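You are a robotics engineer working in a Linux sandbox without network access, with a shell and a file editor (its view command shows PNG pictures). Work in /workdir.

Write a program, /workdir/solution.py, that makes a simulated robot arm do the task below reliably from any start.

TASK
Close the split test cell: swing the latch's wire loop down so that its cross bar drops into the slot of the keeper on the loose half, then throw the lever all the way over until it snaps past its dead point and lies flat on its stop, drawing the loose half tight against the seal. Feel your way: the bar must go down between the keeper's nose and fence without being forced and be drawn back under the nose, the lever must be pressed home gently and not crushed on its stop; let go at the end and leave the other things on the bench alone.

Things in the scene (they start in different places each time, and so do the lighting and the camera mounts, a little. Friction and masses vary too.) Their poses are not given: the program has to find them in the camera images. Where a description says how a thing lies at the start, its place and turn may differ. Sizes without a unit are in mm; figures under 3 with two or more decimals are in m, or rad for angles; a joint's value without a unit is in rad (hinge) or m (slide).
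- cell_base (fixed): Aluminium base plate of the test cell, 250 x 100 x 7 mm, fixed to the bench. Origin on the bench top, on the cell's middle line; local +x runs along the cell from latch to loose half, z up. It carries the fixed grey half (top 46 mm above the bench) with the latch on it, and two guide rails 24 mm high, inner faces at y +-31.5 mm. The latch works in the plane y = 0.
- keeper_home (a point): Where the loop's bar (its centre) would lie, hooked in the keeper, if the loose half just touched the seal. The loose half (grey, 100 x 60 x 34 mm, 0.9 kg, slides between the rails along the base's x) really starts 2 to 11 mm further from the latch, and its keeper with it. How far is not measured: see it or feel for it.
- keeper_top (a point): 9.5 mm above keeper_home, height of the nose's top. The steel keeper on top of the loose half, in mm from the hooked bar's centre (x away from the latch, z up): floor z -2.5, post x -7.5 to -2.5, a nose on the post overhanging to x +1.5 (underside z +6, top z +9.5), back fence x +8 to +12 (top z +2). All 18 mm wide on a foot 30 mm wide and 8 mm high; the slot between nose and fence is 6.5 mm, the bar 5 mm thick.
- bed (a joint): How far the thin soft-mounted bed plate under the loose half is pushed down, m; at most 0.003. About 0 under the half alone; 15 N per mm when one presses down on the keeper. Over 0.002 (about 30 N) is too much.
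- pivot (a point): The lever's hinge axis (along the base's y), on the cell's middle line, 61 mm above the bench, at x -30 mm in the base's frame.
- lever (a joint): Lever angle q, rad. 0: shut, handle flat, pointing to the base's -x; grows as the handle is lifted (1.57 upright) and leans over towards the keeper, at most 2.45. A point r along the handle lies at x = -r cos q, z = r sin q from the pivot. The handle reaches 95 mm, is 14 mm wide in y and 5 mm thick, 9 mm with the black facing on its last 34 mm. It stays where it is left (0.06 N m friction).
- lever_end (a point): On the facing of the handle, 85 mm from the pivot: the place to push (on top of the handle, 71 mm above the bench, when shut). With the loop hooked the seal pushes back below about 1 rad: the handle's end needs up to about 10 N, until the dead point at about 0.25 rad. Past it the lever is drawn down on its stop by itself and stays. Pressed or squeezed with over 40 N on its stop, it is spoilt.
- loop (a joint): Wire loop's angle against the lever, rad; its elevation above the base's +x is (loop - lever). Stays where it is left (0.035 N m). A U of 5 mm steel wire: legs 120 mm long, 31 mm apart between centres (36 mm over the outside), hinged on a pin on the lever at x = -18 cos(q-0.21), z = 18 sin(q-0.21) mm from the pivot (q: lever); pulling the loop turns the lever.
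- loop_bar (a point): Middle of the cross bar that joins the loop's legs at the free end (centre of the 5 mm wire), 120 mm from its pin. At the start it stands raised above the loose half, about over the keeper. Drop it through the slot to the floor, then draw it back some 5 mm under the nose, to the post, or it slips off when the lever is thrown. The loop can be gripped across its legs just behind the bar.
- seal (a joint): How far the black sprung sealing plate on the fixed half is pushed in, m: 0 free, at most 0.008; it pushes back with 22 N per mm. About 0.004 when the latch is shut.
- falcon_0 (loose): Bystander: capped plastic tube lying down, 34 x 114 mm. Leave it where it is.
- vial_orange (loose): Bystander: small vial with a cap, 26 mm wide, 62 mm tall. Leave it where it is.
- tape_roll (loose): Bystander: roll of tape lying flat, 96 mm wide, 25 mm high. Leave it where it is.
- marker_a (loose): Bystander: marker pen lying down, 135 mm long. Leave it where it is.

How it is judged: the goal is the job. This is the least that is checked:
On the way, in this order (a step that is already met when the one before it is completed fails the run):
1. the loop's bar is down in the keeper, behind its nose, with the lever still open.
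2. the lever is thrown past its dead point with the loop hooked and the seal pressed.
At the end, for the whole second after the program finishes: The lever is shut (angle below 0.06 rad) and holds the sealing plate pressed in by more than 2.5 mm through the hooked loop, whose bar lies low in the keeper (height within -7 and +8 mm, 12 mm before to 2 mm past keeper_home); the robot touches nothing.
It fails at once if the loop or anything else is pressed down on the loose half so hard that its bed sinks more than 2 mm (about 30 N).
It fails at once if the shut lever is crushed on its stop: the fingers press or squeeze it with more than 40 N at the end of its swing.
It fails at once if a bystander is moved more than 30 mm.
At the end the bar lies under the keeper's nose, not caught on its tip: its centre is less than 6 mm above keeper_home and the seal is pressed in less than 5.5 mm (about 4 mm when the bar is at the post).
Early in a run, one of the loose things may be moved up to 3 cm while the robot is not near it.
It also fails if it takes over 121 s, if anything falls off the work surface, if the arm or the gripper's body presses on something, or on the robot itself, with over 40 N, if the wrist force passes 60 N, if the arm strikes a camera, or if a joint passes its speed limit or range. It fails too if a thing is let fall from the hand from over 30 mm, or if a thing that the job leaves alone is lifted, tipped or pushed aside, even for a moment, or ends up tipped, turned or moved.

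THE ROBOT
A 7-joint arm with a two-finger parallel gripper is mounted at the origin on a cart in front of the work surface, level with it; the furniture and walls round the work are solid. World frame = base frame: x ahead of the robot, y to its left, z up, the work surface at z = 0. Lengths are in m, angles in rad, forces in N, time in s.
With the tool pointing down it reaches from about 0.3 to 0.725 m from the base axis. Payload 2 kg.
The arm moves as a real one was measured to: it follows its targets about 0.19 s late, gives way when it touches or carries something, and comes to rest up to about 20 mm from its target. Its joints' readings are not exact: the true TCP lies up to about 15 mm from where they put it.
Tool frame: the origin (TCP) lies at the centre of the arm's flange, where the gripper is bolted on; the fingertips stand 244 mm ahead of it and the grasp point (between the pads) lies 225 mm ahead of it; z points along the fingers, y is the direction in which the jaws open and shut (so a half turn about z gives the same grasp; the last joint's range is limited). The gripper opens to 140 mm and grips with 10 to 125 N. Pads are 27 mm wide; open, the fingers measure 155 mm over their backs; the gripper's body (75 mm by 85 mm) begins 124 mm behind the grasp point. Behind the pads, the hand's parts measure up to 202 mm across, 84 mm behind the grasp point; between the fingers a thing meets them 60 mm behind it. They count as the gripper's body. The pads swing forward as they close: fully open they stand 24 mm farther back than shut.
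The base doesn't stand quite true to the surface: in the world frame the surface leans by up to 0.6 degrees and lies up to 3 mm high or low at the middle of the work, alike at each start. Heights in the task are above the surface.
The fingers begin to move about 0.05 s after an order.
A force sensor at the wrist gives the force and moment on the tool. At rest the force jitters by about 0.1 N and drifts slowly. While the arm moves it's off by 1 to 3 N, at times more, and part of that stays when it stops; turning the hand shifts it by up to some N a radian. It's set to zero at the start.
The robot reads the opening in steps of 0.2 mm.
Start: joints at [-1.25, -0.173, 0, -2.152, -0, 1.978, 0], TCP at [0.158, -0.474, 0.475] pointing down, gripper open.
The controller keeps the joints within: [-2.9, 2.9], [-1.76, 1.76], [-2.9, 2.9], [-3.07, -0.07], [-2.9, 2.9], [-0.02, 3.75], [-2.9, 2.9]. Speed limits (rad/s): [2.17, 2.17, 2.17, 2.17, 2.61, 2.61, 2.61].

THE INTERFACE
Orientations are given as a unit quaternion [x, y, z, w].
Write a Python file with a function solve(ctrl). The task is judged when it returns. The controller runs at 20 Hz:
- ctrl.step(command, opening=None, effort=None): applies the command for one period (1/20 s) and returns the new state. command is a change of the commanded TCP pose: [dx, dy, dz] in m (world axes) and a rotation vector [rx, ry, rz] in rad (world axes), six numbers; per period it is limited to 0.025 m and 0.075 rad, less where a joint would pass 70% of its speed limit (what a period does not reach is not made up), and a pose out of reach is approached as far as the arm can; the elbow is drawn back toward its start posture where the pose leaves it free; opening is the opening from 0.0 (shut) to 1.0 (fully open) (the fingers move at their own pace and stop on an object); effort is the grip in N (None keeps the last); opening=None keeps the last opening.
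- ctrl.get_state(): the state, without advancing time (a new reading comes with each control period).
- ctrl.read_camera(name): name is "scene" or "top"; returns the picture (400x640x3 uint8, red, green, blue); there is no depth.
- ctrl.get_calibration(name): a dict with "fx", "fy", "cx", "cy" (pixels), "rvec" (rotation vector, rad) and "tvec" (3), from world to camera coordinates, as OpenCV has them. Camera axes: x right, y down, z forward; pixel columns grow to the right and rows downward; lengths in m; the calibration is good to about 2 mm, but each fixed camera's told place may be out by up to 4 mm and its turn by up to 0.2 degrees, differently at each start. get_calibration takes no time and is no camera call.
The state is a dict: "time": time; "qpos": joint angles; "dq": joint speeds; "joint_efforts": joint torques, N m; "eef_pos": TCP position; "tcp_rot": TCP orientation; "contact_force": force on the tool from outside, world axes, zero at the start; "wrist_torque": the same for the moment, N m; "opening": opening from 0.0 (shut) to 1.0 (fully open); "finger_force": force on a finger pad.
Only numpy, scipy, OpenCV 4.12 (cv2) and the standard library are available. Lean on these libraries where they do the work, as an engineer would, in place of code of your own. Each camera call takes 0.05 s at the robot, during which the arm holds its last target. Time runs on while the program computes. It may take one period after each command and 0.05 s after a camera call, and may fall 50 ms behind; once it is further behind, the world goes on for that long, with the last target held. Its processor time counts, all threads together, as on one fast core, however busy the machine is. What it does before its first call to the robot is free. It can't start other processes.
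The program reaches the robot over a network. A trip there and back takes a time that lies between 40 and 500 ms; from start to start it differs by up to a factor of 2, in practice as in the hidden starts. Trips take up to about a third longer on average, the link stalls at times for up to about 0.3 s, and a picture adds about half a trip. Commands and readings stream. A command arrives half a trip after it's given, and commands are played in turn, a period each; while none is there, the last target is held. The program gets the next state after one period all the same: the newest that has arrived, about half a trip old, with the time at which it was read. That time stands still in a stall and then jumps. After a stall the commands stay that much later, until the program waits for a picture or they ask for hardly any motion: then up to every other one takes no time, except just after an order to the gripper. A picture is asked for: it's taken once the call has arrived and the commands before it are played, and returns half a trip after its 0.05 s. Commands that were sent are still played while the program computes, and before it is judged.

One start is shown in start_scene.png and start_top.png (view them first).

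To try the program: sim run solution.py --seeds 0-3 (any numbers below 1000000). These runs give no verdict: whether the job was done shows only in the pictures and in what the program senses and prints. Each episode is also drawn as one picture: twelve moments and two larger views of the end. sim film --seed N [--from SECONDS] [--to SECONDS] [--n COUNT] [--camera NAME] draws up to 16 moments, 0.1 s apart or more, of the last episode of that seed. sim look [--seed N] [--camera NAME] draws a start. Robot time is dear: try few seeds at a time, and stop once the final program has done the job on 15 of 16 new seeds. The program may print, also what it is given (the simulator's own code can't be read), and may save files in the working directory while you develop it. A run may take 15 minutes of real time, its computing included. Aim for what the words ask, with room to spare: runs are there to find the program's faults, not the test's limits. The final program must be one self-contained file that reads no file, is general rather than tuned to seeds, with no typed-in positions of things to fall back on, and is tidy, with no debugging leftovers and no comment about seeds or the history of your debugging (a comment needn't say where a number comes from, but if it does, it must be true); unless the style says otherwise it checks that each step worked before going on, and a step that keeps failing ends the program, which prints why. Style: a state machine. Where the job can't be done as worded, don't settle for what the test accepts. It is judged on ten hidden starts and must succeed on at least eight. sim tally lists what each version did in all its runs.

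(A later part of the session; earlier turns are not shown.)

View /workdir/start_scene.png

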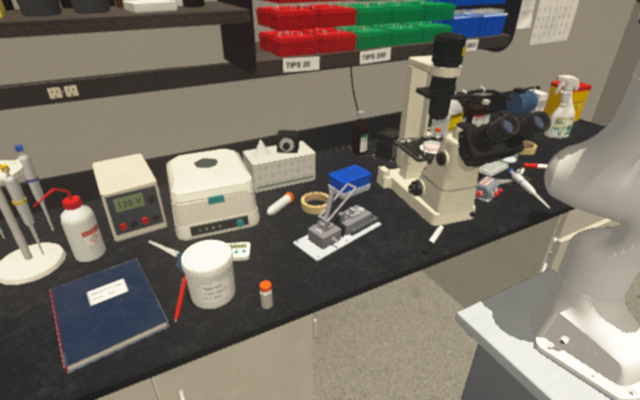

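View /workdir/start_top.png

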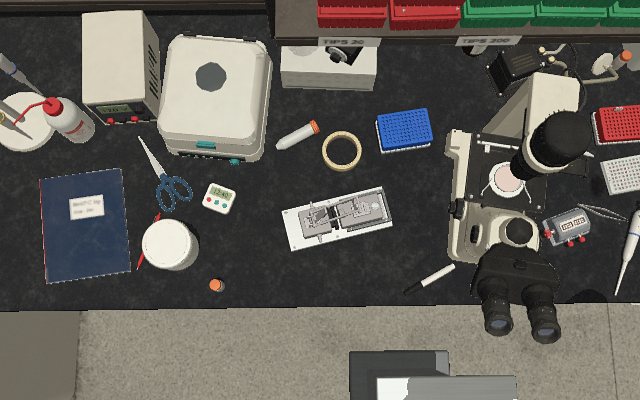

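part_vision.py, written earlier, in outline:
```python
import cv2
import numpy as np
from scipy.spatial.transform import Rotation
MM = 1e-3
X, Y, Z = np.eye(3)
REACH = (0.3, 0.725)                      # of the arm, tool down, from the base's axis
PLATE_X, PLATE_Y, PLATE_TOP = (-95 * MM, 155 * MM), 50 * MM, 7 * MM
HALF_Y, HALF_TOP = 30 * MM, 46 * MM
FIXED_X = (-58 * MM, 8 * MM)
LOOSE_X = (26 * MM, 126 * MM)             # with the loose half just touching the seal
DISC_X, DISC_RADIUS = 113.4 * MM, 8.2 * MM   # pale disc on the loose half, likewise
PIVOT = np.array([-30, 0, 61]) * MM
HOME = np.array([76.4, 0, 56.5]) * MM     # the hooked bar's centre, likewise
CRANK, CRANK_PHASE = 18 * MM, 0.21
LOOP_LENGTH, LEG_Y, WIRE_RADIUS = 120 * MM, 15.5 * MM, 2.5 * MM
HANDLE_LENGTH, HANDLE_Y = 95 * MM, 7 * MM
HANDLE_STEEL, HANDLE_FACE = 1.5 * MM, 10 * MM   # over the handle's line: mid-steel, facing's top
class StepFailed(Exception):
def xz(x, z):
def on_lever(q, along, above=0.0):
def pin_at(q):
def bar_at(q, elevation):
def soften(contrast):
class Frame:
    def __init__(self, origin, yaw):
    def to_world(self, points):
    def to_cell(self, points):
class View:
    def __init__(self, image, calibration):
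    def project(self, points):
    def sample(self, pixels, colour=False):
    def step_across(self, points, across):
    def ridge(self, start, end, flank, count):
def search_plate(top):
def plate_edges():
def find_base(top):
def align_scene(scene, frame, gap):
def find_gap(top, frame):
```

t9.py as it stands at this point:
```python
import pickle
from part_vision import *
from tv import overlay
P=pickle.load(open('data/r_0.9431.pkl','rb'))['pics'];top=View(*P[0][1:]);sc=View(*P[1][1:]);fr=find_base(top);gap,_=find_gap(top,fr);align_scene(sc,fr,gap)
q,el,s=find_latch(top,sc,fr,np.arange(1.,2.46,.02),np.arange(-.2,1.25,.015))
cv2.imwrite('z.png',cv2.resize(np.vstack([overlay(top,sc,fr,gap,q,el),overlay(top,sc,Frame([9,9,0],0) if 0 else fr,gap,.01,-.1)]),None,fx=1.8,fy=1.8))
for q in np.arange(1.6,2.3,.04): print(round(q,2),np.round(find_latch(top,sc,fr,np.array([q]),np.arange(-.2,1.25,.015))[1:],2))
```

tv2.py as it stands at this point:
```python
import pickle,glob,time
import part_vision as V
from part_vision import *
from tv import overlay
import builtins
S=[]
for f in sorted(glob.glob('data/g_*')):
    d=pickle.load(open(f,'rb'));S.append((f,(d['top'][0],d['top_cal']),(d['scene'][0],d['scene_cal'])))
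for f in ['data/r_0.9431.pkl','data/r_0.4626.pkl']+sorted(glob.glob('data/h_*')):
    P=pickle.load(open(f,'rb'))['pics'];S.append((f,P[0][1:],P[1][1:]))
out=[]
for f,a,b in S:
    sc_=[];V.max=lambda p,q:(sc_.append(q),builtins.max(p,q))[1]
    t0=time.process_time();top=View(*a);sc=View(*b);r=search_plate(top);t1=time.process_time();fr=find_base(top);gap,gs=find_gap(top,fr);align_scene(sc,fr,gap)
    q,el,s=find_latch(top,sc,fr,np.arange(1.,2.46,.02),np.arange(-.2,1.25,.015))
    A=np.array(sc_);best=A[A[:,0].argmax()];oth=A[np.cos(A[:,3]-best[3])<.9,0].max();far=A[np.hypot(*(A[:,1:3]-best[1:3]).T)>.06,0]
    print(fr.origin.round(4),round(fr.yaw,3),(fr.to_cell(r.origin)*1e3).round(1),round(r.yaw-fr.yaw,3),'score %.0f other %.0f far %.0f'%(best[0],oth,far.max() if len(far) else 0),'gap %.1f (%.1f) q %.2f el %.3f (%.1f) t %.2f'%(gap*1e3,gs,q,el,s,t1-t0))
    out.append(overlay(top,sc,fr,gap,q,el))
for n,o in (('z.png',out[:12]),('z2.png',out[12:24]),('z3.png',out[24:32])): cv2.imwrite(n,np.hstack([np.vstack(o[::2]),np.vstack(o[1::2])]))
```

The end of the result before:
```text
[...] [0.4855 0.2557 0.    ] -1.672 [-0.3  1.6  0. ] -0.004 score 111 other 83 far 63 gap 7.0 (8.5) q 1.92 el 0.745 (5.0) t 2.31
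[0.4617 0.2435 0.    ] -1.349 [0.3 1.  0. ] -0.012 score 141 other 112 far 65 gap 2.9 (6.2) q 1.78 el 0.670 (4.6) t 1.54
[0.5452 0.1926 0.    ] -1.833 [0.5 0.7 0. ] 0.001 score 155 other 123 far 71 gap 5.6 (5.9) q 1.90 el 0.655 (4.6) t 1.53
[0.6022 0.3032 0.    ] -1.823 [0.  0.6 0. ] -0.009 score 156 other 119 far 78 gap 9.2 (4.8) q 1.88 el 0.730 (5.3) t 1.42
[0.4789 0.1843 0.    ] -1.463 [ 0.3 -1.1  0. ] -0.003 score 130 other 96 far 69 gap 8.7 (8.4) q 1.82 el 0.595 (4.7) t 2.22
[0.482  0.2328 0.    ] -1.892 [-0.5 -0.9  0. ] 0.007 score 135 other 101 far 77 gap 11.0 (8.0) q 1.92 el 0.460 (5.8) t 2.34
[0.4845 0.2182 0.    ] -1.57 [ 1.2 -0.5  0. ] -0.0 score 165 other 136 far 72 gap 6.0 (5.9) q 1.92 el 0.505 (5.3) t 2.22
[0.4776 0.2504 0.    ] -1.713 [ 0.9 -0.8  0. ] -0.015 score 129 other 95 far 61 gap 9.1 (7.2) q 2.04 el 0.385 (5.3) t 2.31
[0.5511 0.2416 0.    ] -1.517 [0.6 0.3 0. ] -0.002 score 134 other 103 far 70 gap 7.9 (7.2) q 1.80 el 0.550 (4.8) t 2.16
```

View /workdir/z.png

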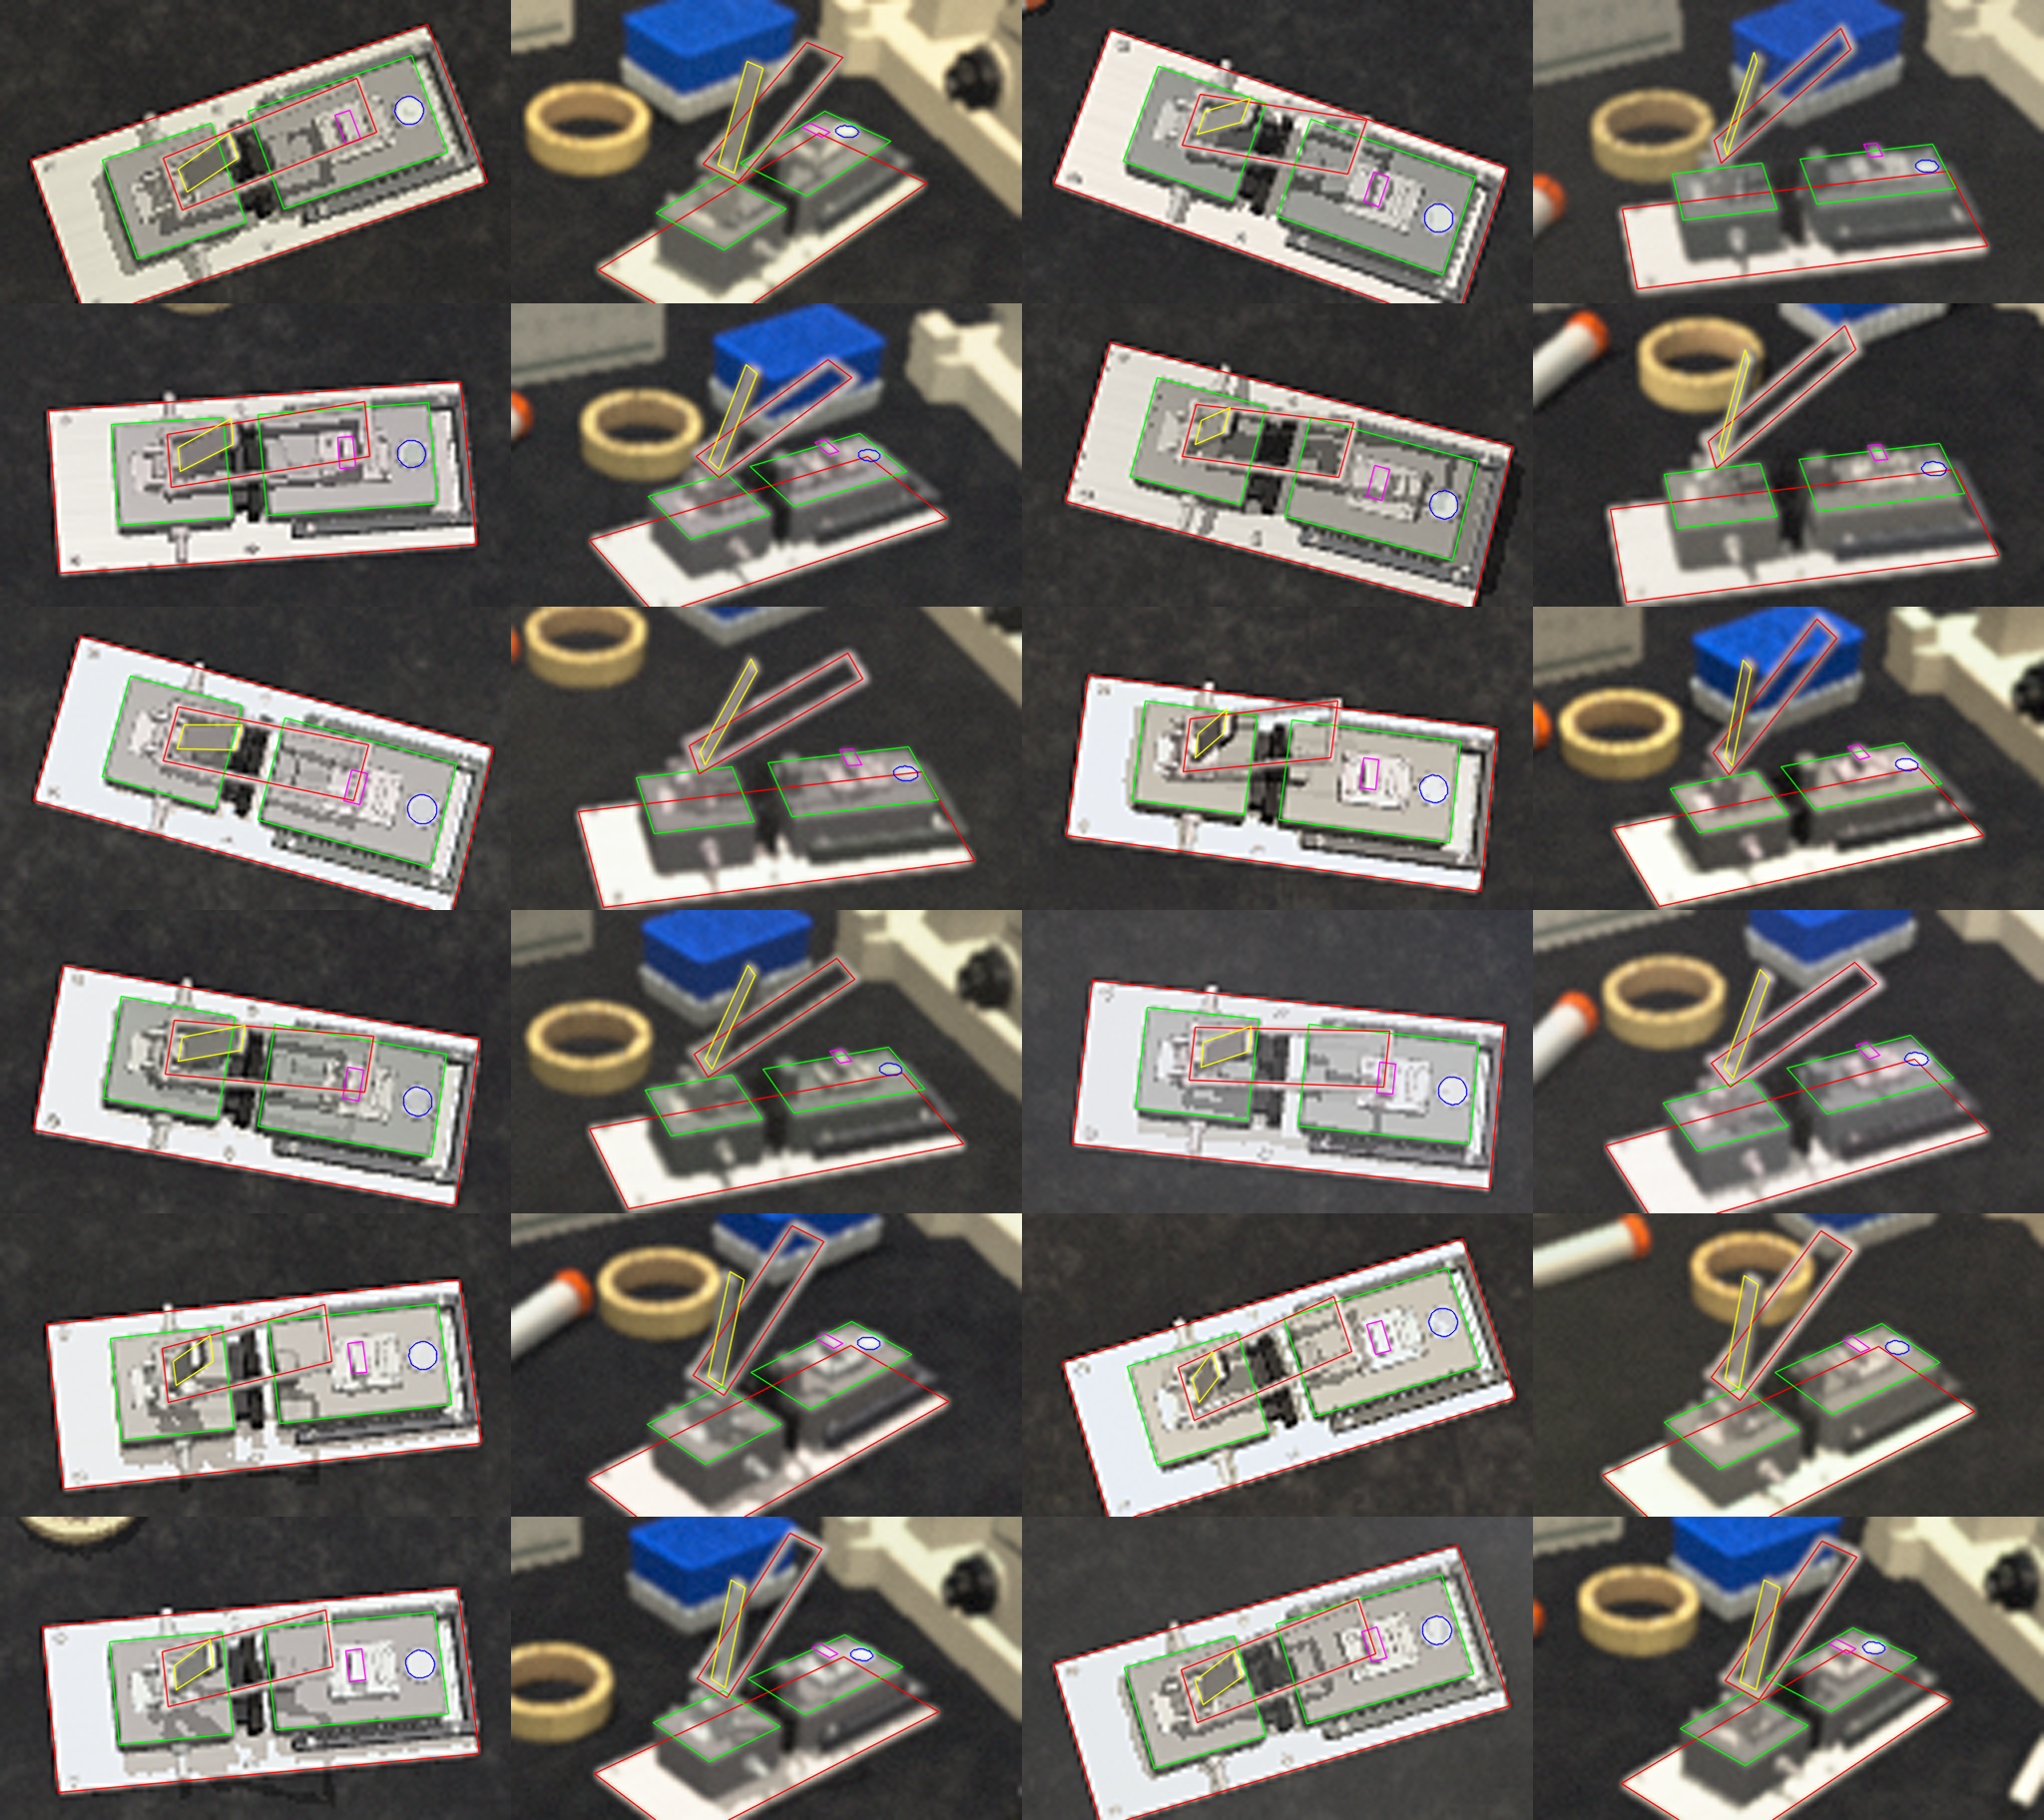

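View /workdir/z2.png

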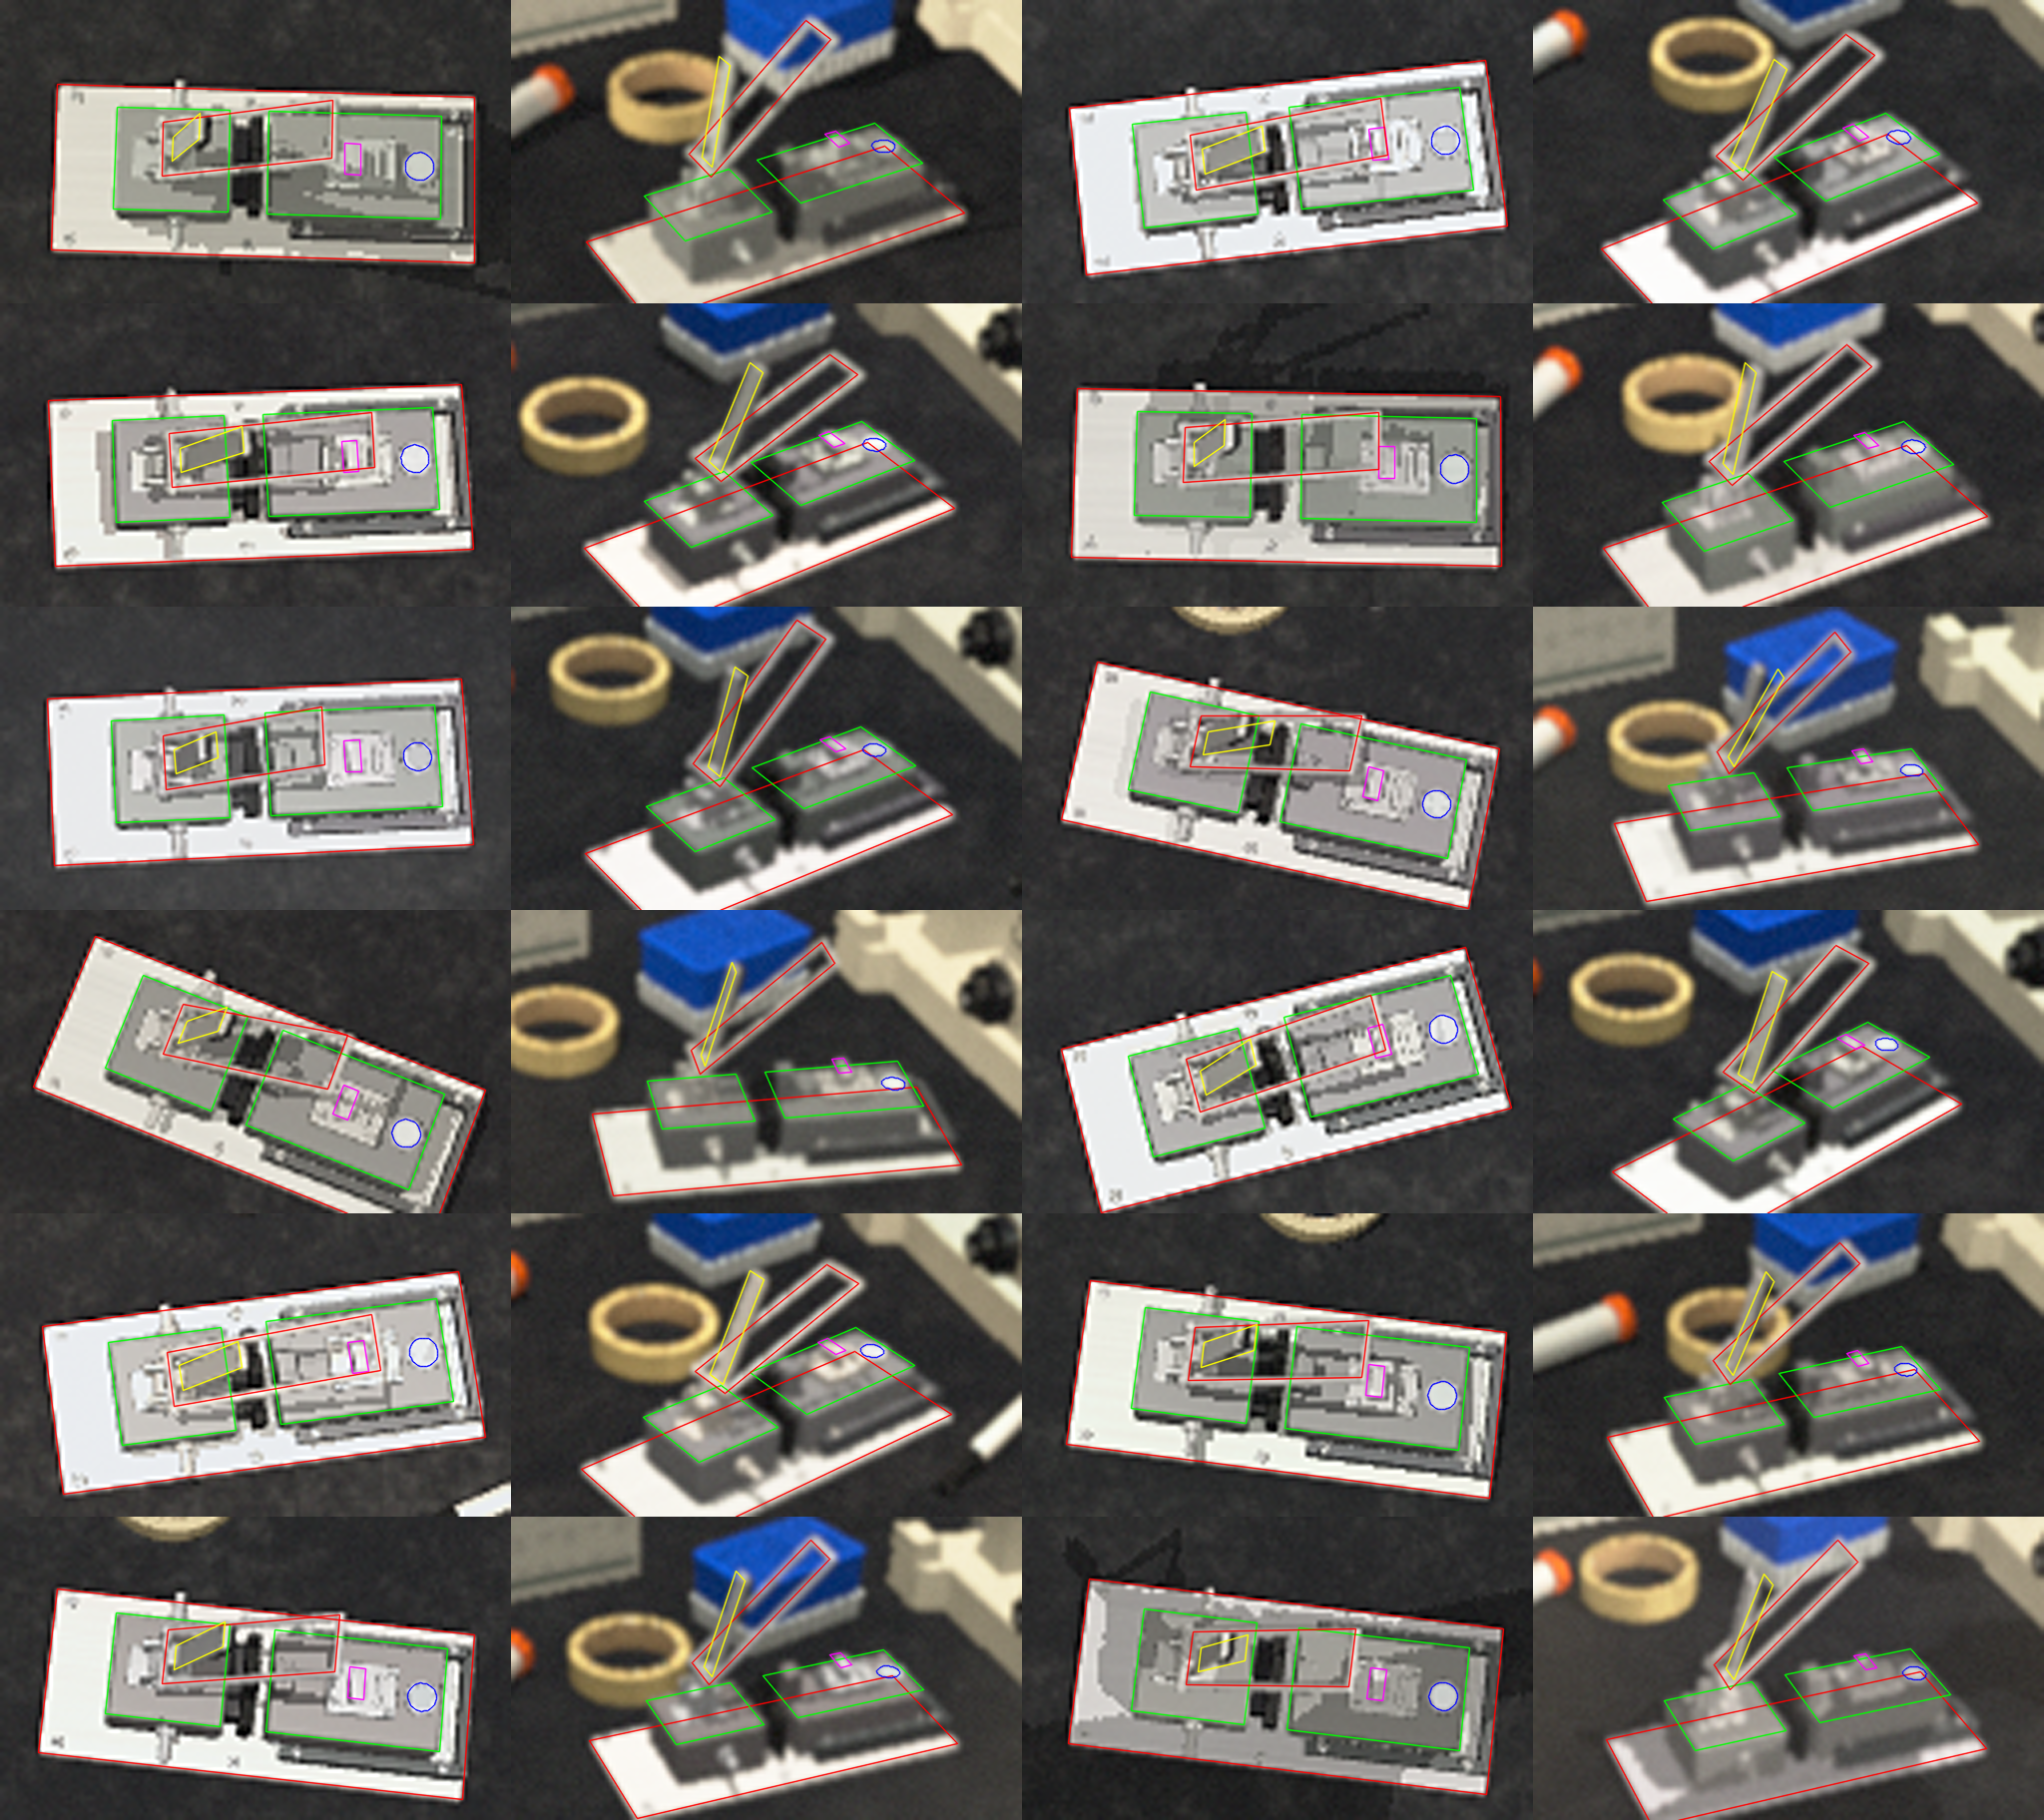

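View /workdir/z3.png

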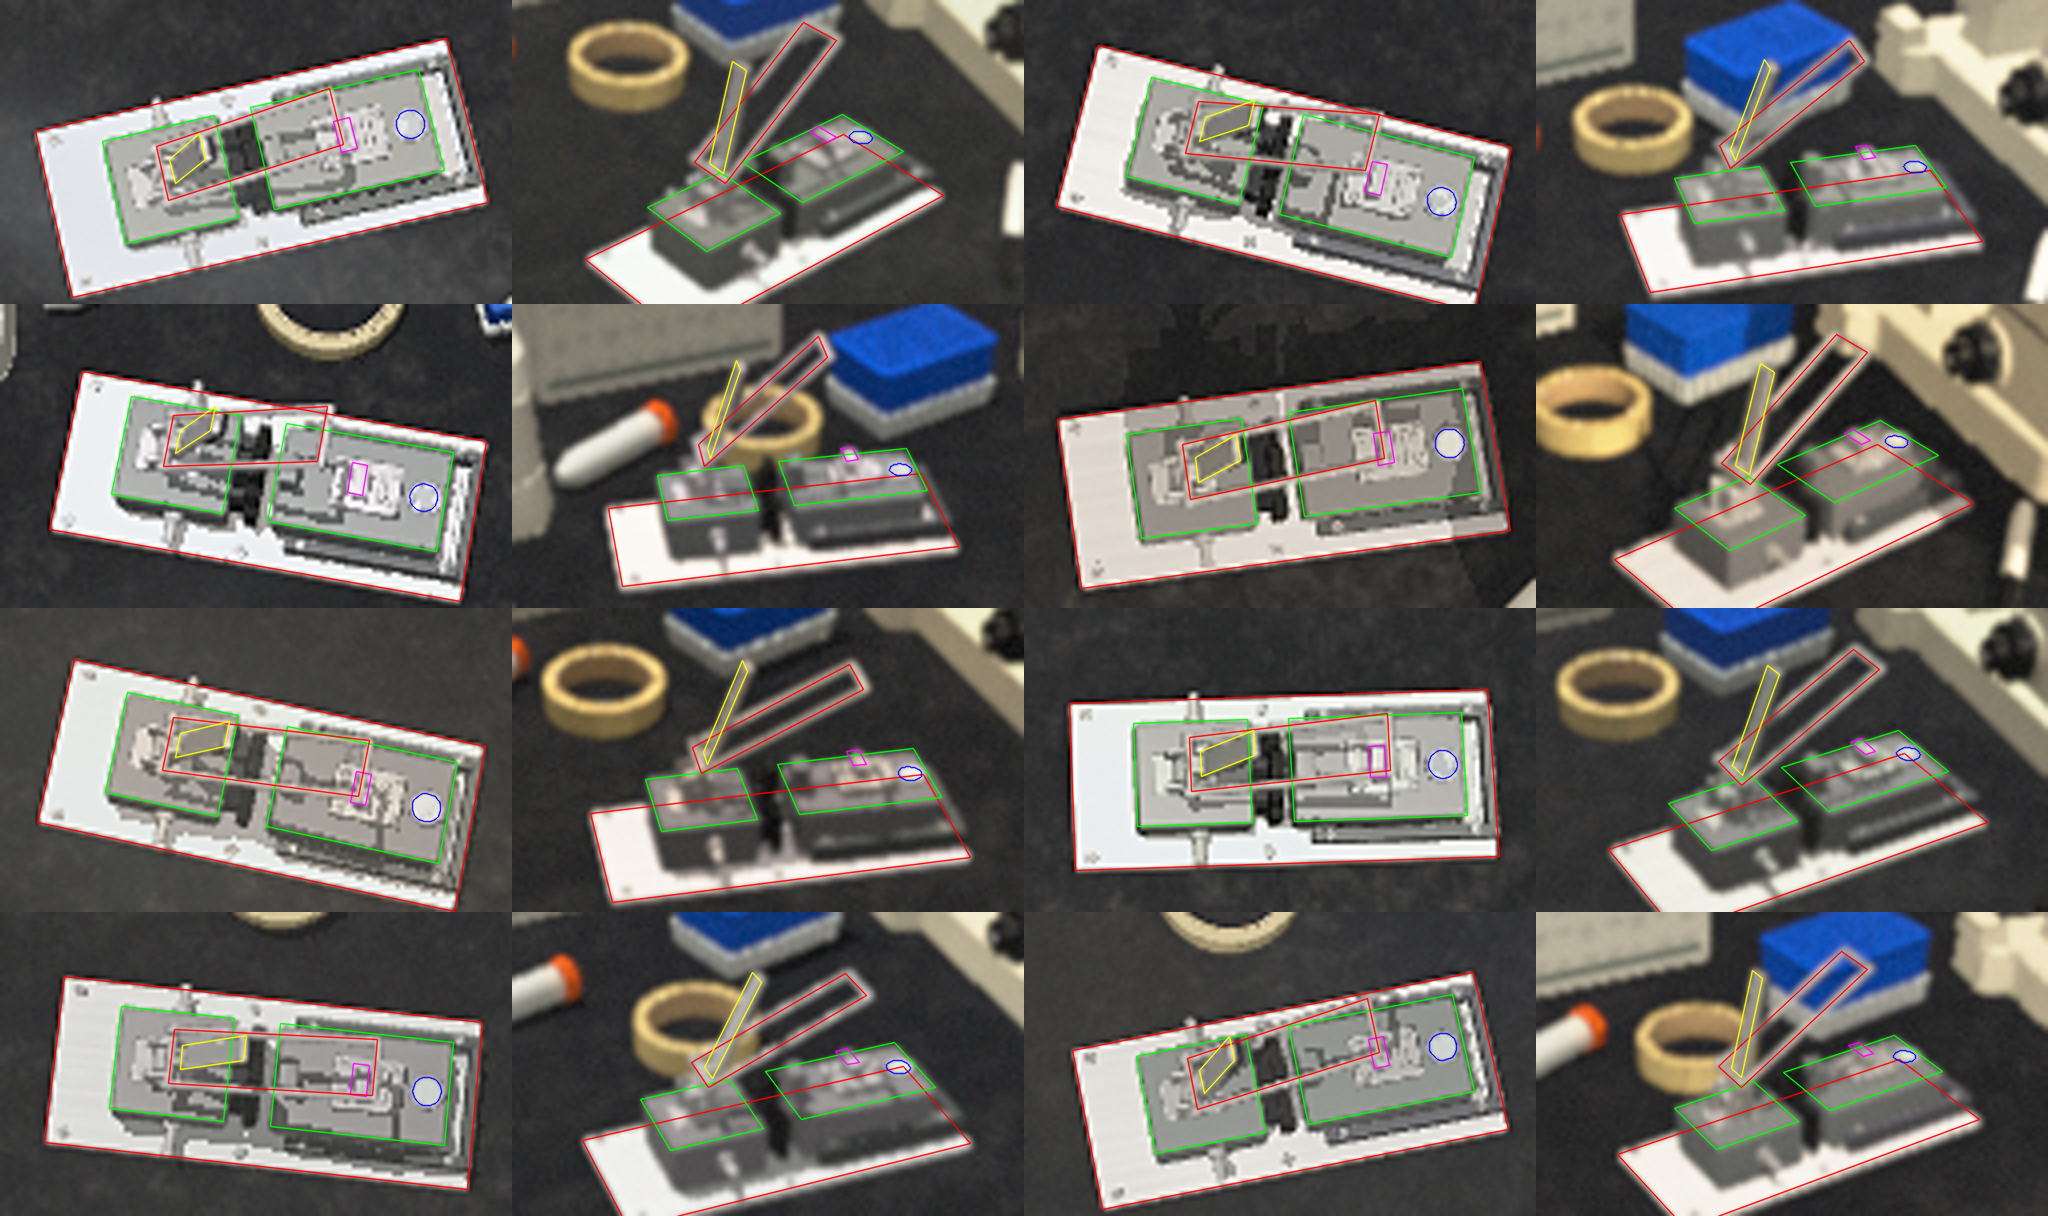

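```bash
cd /workdir; cat > prep.py <<'E'
import pickle,glob
from part_vision import *
S=[]
for f in sorted(glob.glob('data/g_*')):
    d=pickle.load(open(f,'rb'));S.append(((d['top'][0],d['top_cal']),(d['scene'][0],d['scene_cal'])))
for f in ['data/r_0.9431.pkl','data/r_0.4626.pkl']+sorted(glob.glob('data/h_*')):
    P=pickle.load(open(f,'rb'))['pics'];S.append((P[0][1:],P[1][1:]))
O=[]
for a,b in S:
    fr=find_base(View(*a));O.append((a,b,fr.origin,fr.yaw))
pickle.dump(O,open('data/set.pkl','wb'))
E
python3 prep.py; cat > cues.py <<'E'
import pickle
from part_vision import *
out=[];Q=np.arange(1.5,2.3,.0032)
for k,(a,b,o,y) in enumerate(pickle.load(open('data/set.pkl','rb'))):
    top,sc,fr=View(*a),View(*b),Frame(o,y);gap=find_gap(top,fr)[0];align_scene(sc,fr,gap);w=fr.to_world
    q,el,s=find_latch(top,sc,fr,np.arange(1.,2.46,.02),np.arange(-.2,1.25,.015));print(k,round(q,2),end='; ')
    A=top.sample(top.project(w(on_lever(Q,.095,HANDLE_STEEL)[None]+np.linspace(.018,-.018,110)[:,None,None]*Y)),True)
    B=sc.sample(sc.project(w(np.array([on_lever(Q,r,HANDLE_STEEL) for r in np.linspace(.115,.03,150)]))),True)
    C=np.full((110,len(Q),3),255,'f4')
    root, tip, beyond = (on_lever(Q, HANDLE_LENGTH + r * MM, HANDLE_STEEL) for r in (-60, 0, 25))
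    c1=sc.ridge(w(root),w(tip),3.2,20);c2=top.ridge(w(tip-.005*Y),w(tip+.005*Y),2.,5)
    c3=np.interp(Q,Q[::8],[find_latch(top,sc,fr,np.array([x]),np.arange(el-.1,el+.1,.015))[2] for x in Q[::8]])
    im=np.vstack([A,B,C])[...,::-1].astype('u1').copy()
    for c,col in ((c1*9,(0,0,255)),(c2*9,(255,0,0)),((c3-c3.max())*40+100,(0,150,0))): cv2.polylines(im,[np.c_[np.arange(len(Q)),368-c.clip(0,108)].astype('i4')],False,col)
    x=int((q-1.5)/.0032);cv2.line(im,(x,0),(x,20),(0,255,255));cv2.line(im,(x,100),(x,125),(0,255,255));cv2.line(im,(x,250),(x,370),(0,200,255))
    for t in np.arange(1.6,2.3,.1): cv2.line(im,(int((t-1.5)/.0032),360),(int((t-1.5)/.0032),370),0)
    cv2.putText(im,str(k),(2,15),0,.6,(0,0,255),2);im[:,-2:]=0
    out.append(im)
cv2.imwrite('z.png',np.vstack([np.hstack(out[i:i+8]) for i in range(0,32,8)]))
E
python3 cues.py
```

View /workdir/z.png

```text
0 1.9; 1 1.88; 2 1.94; 3 1.82; 4 2.0; 5 1.74; 6 1.98; 7 1.94; 8 1.84; 9 1.76; 10 1.78; 11 1.82; 12 1.76; 13 2.02; 14 2.0; 15 1.8; 16 1.84; 17 2.06; 18 1.82; 19 1.94; 20 1.98; 21 1.96; 22 1.88; 23 1.92; 24 1.78; 25 1.9; 26 1.88; 27 1.82; 28 1.92; 29 1.92; 30 2.04; 31 1.8;
```

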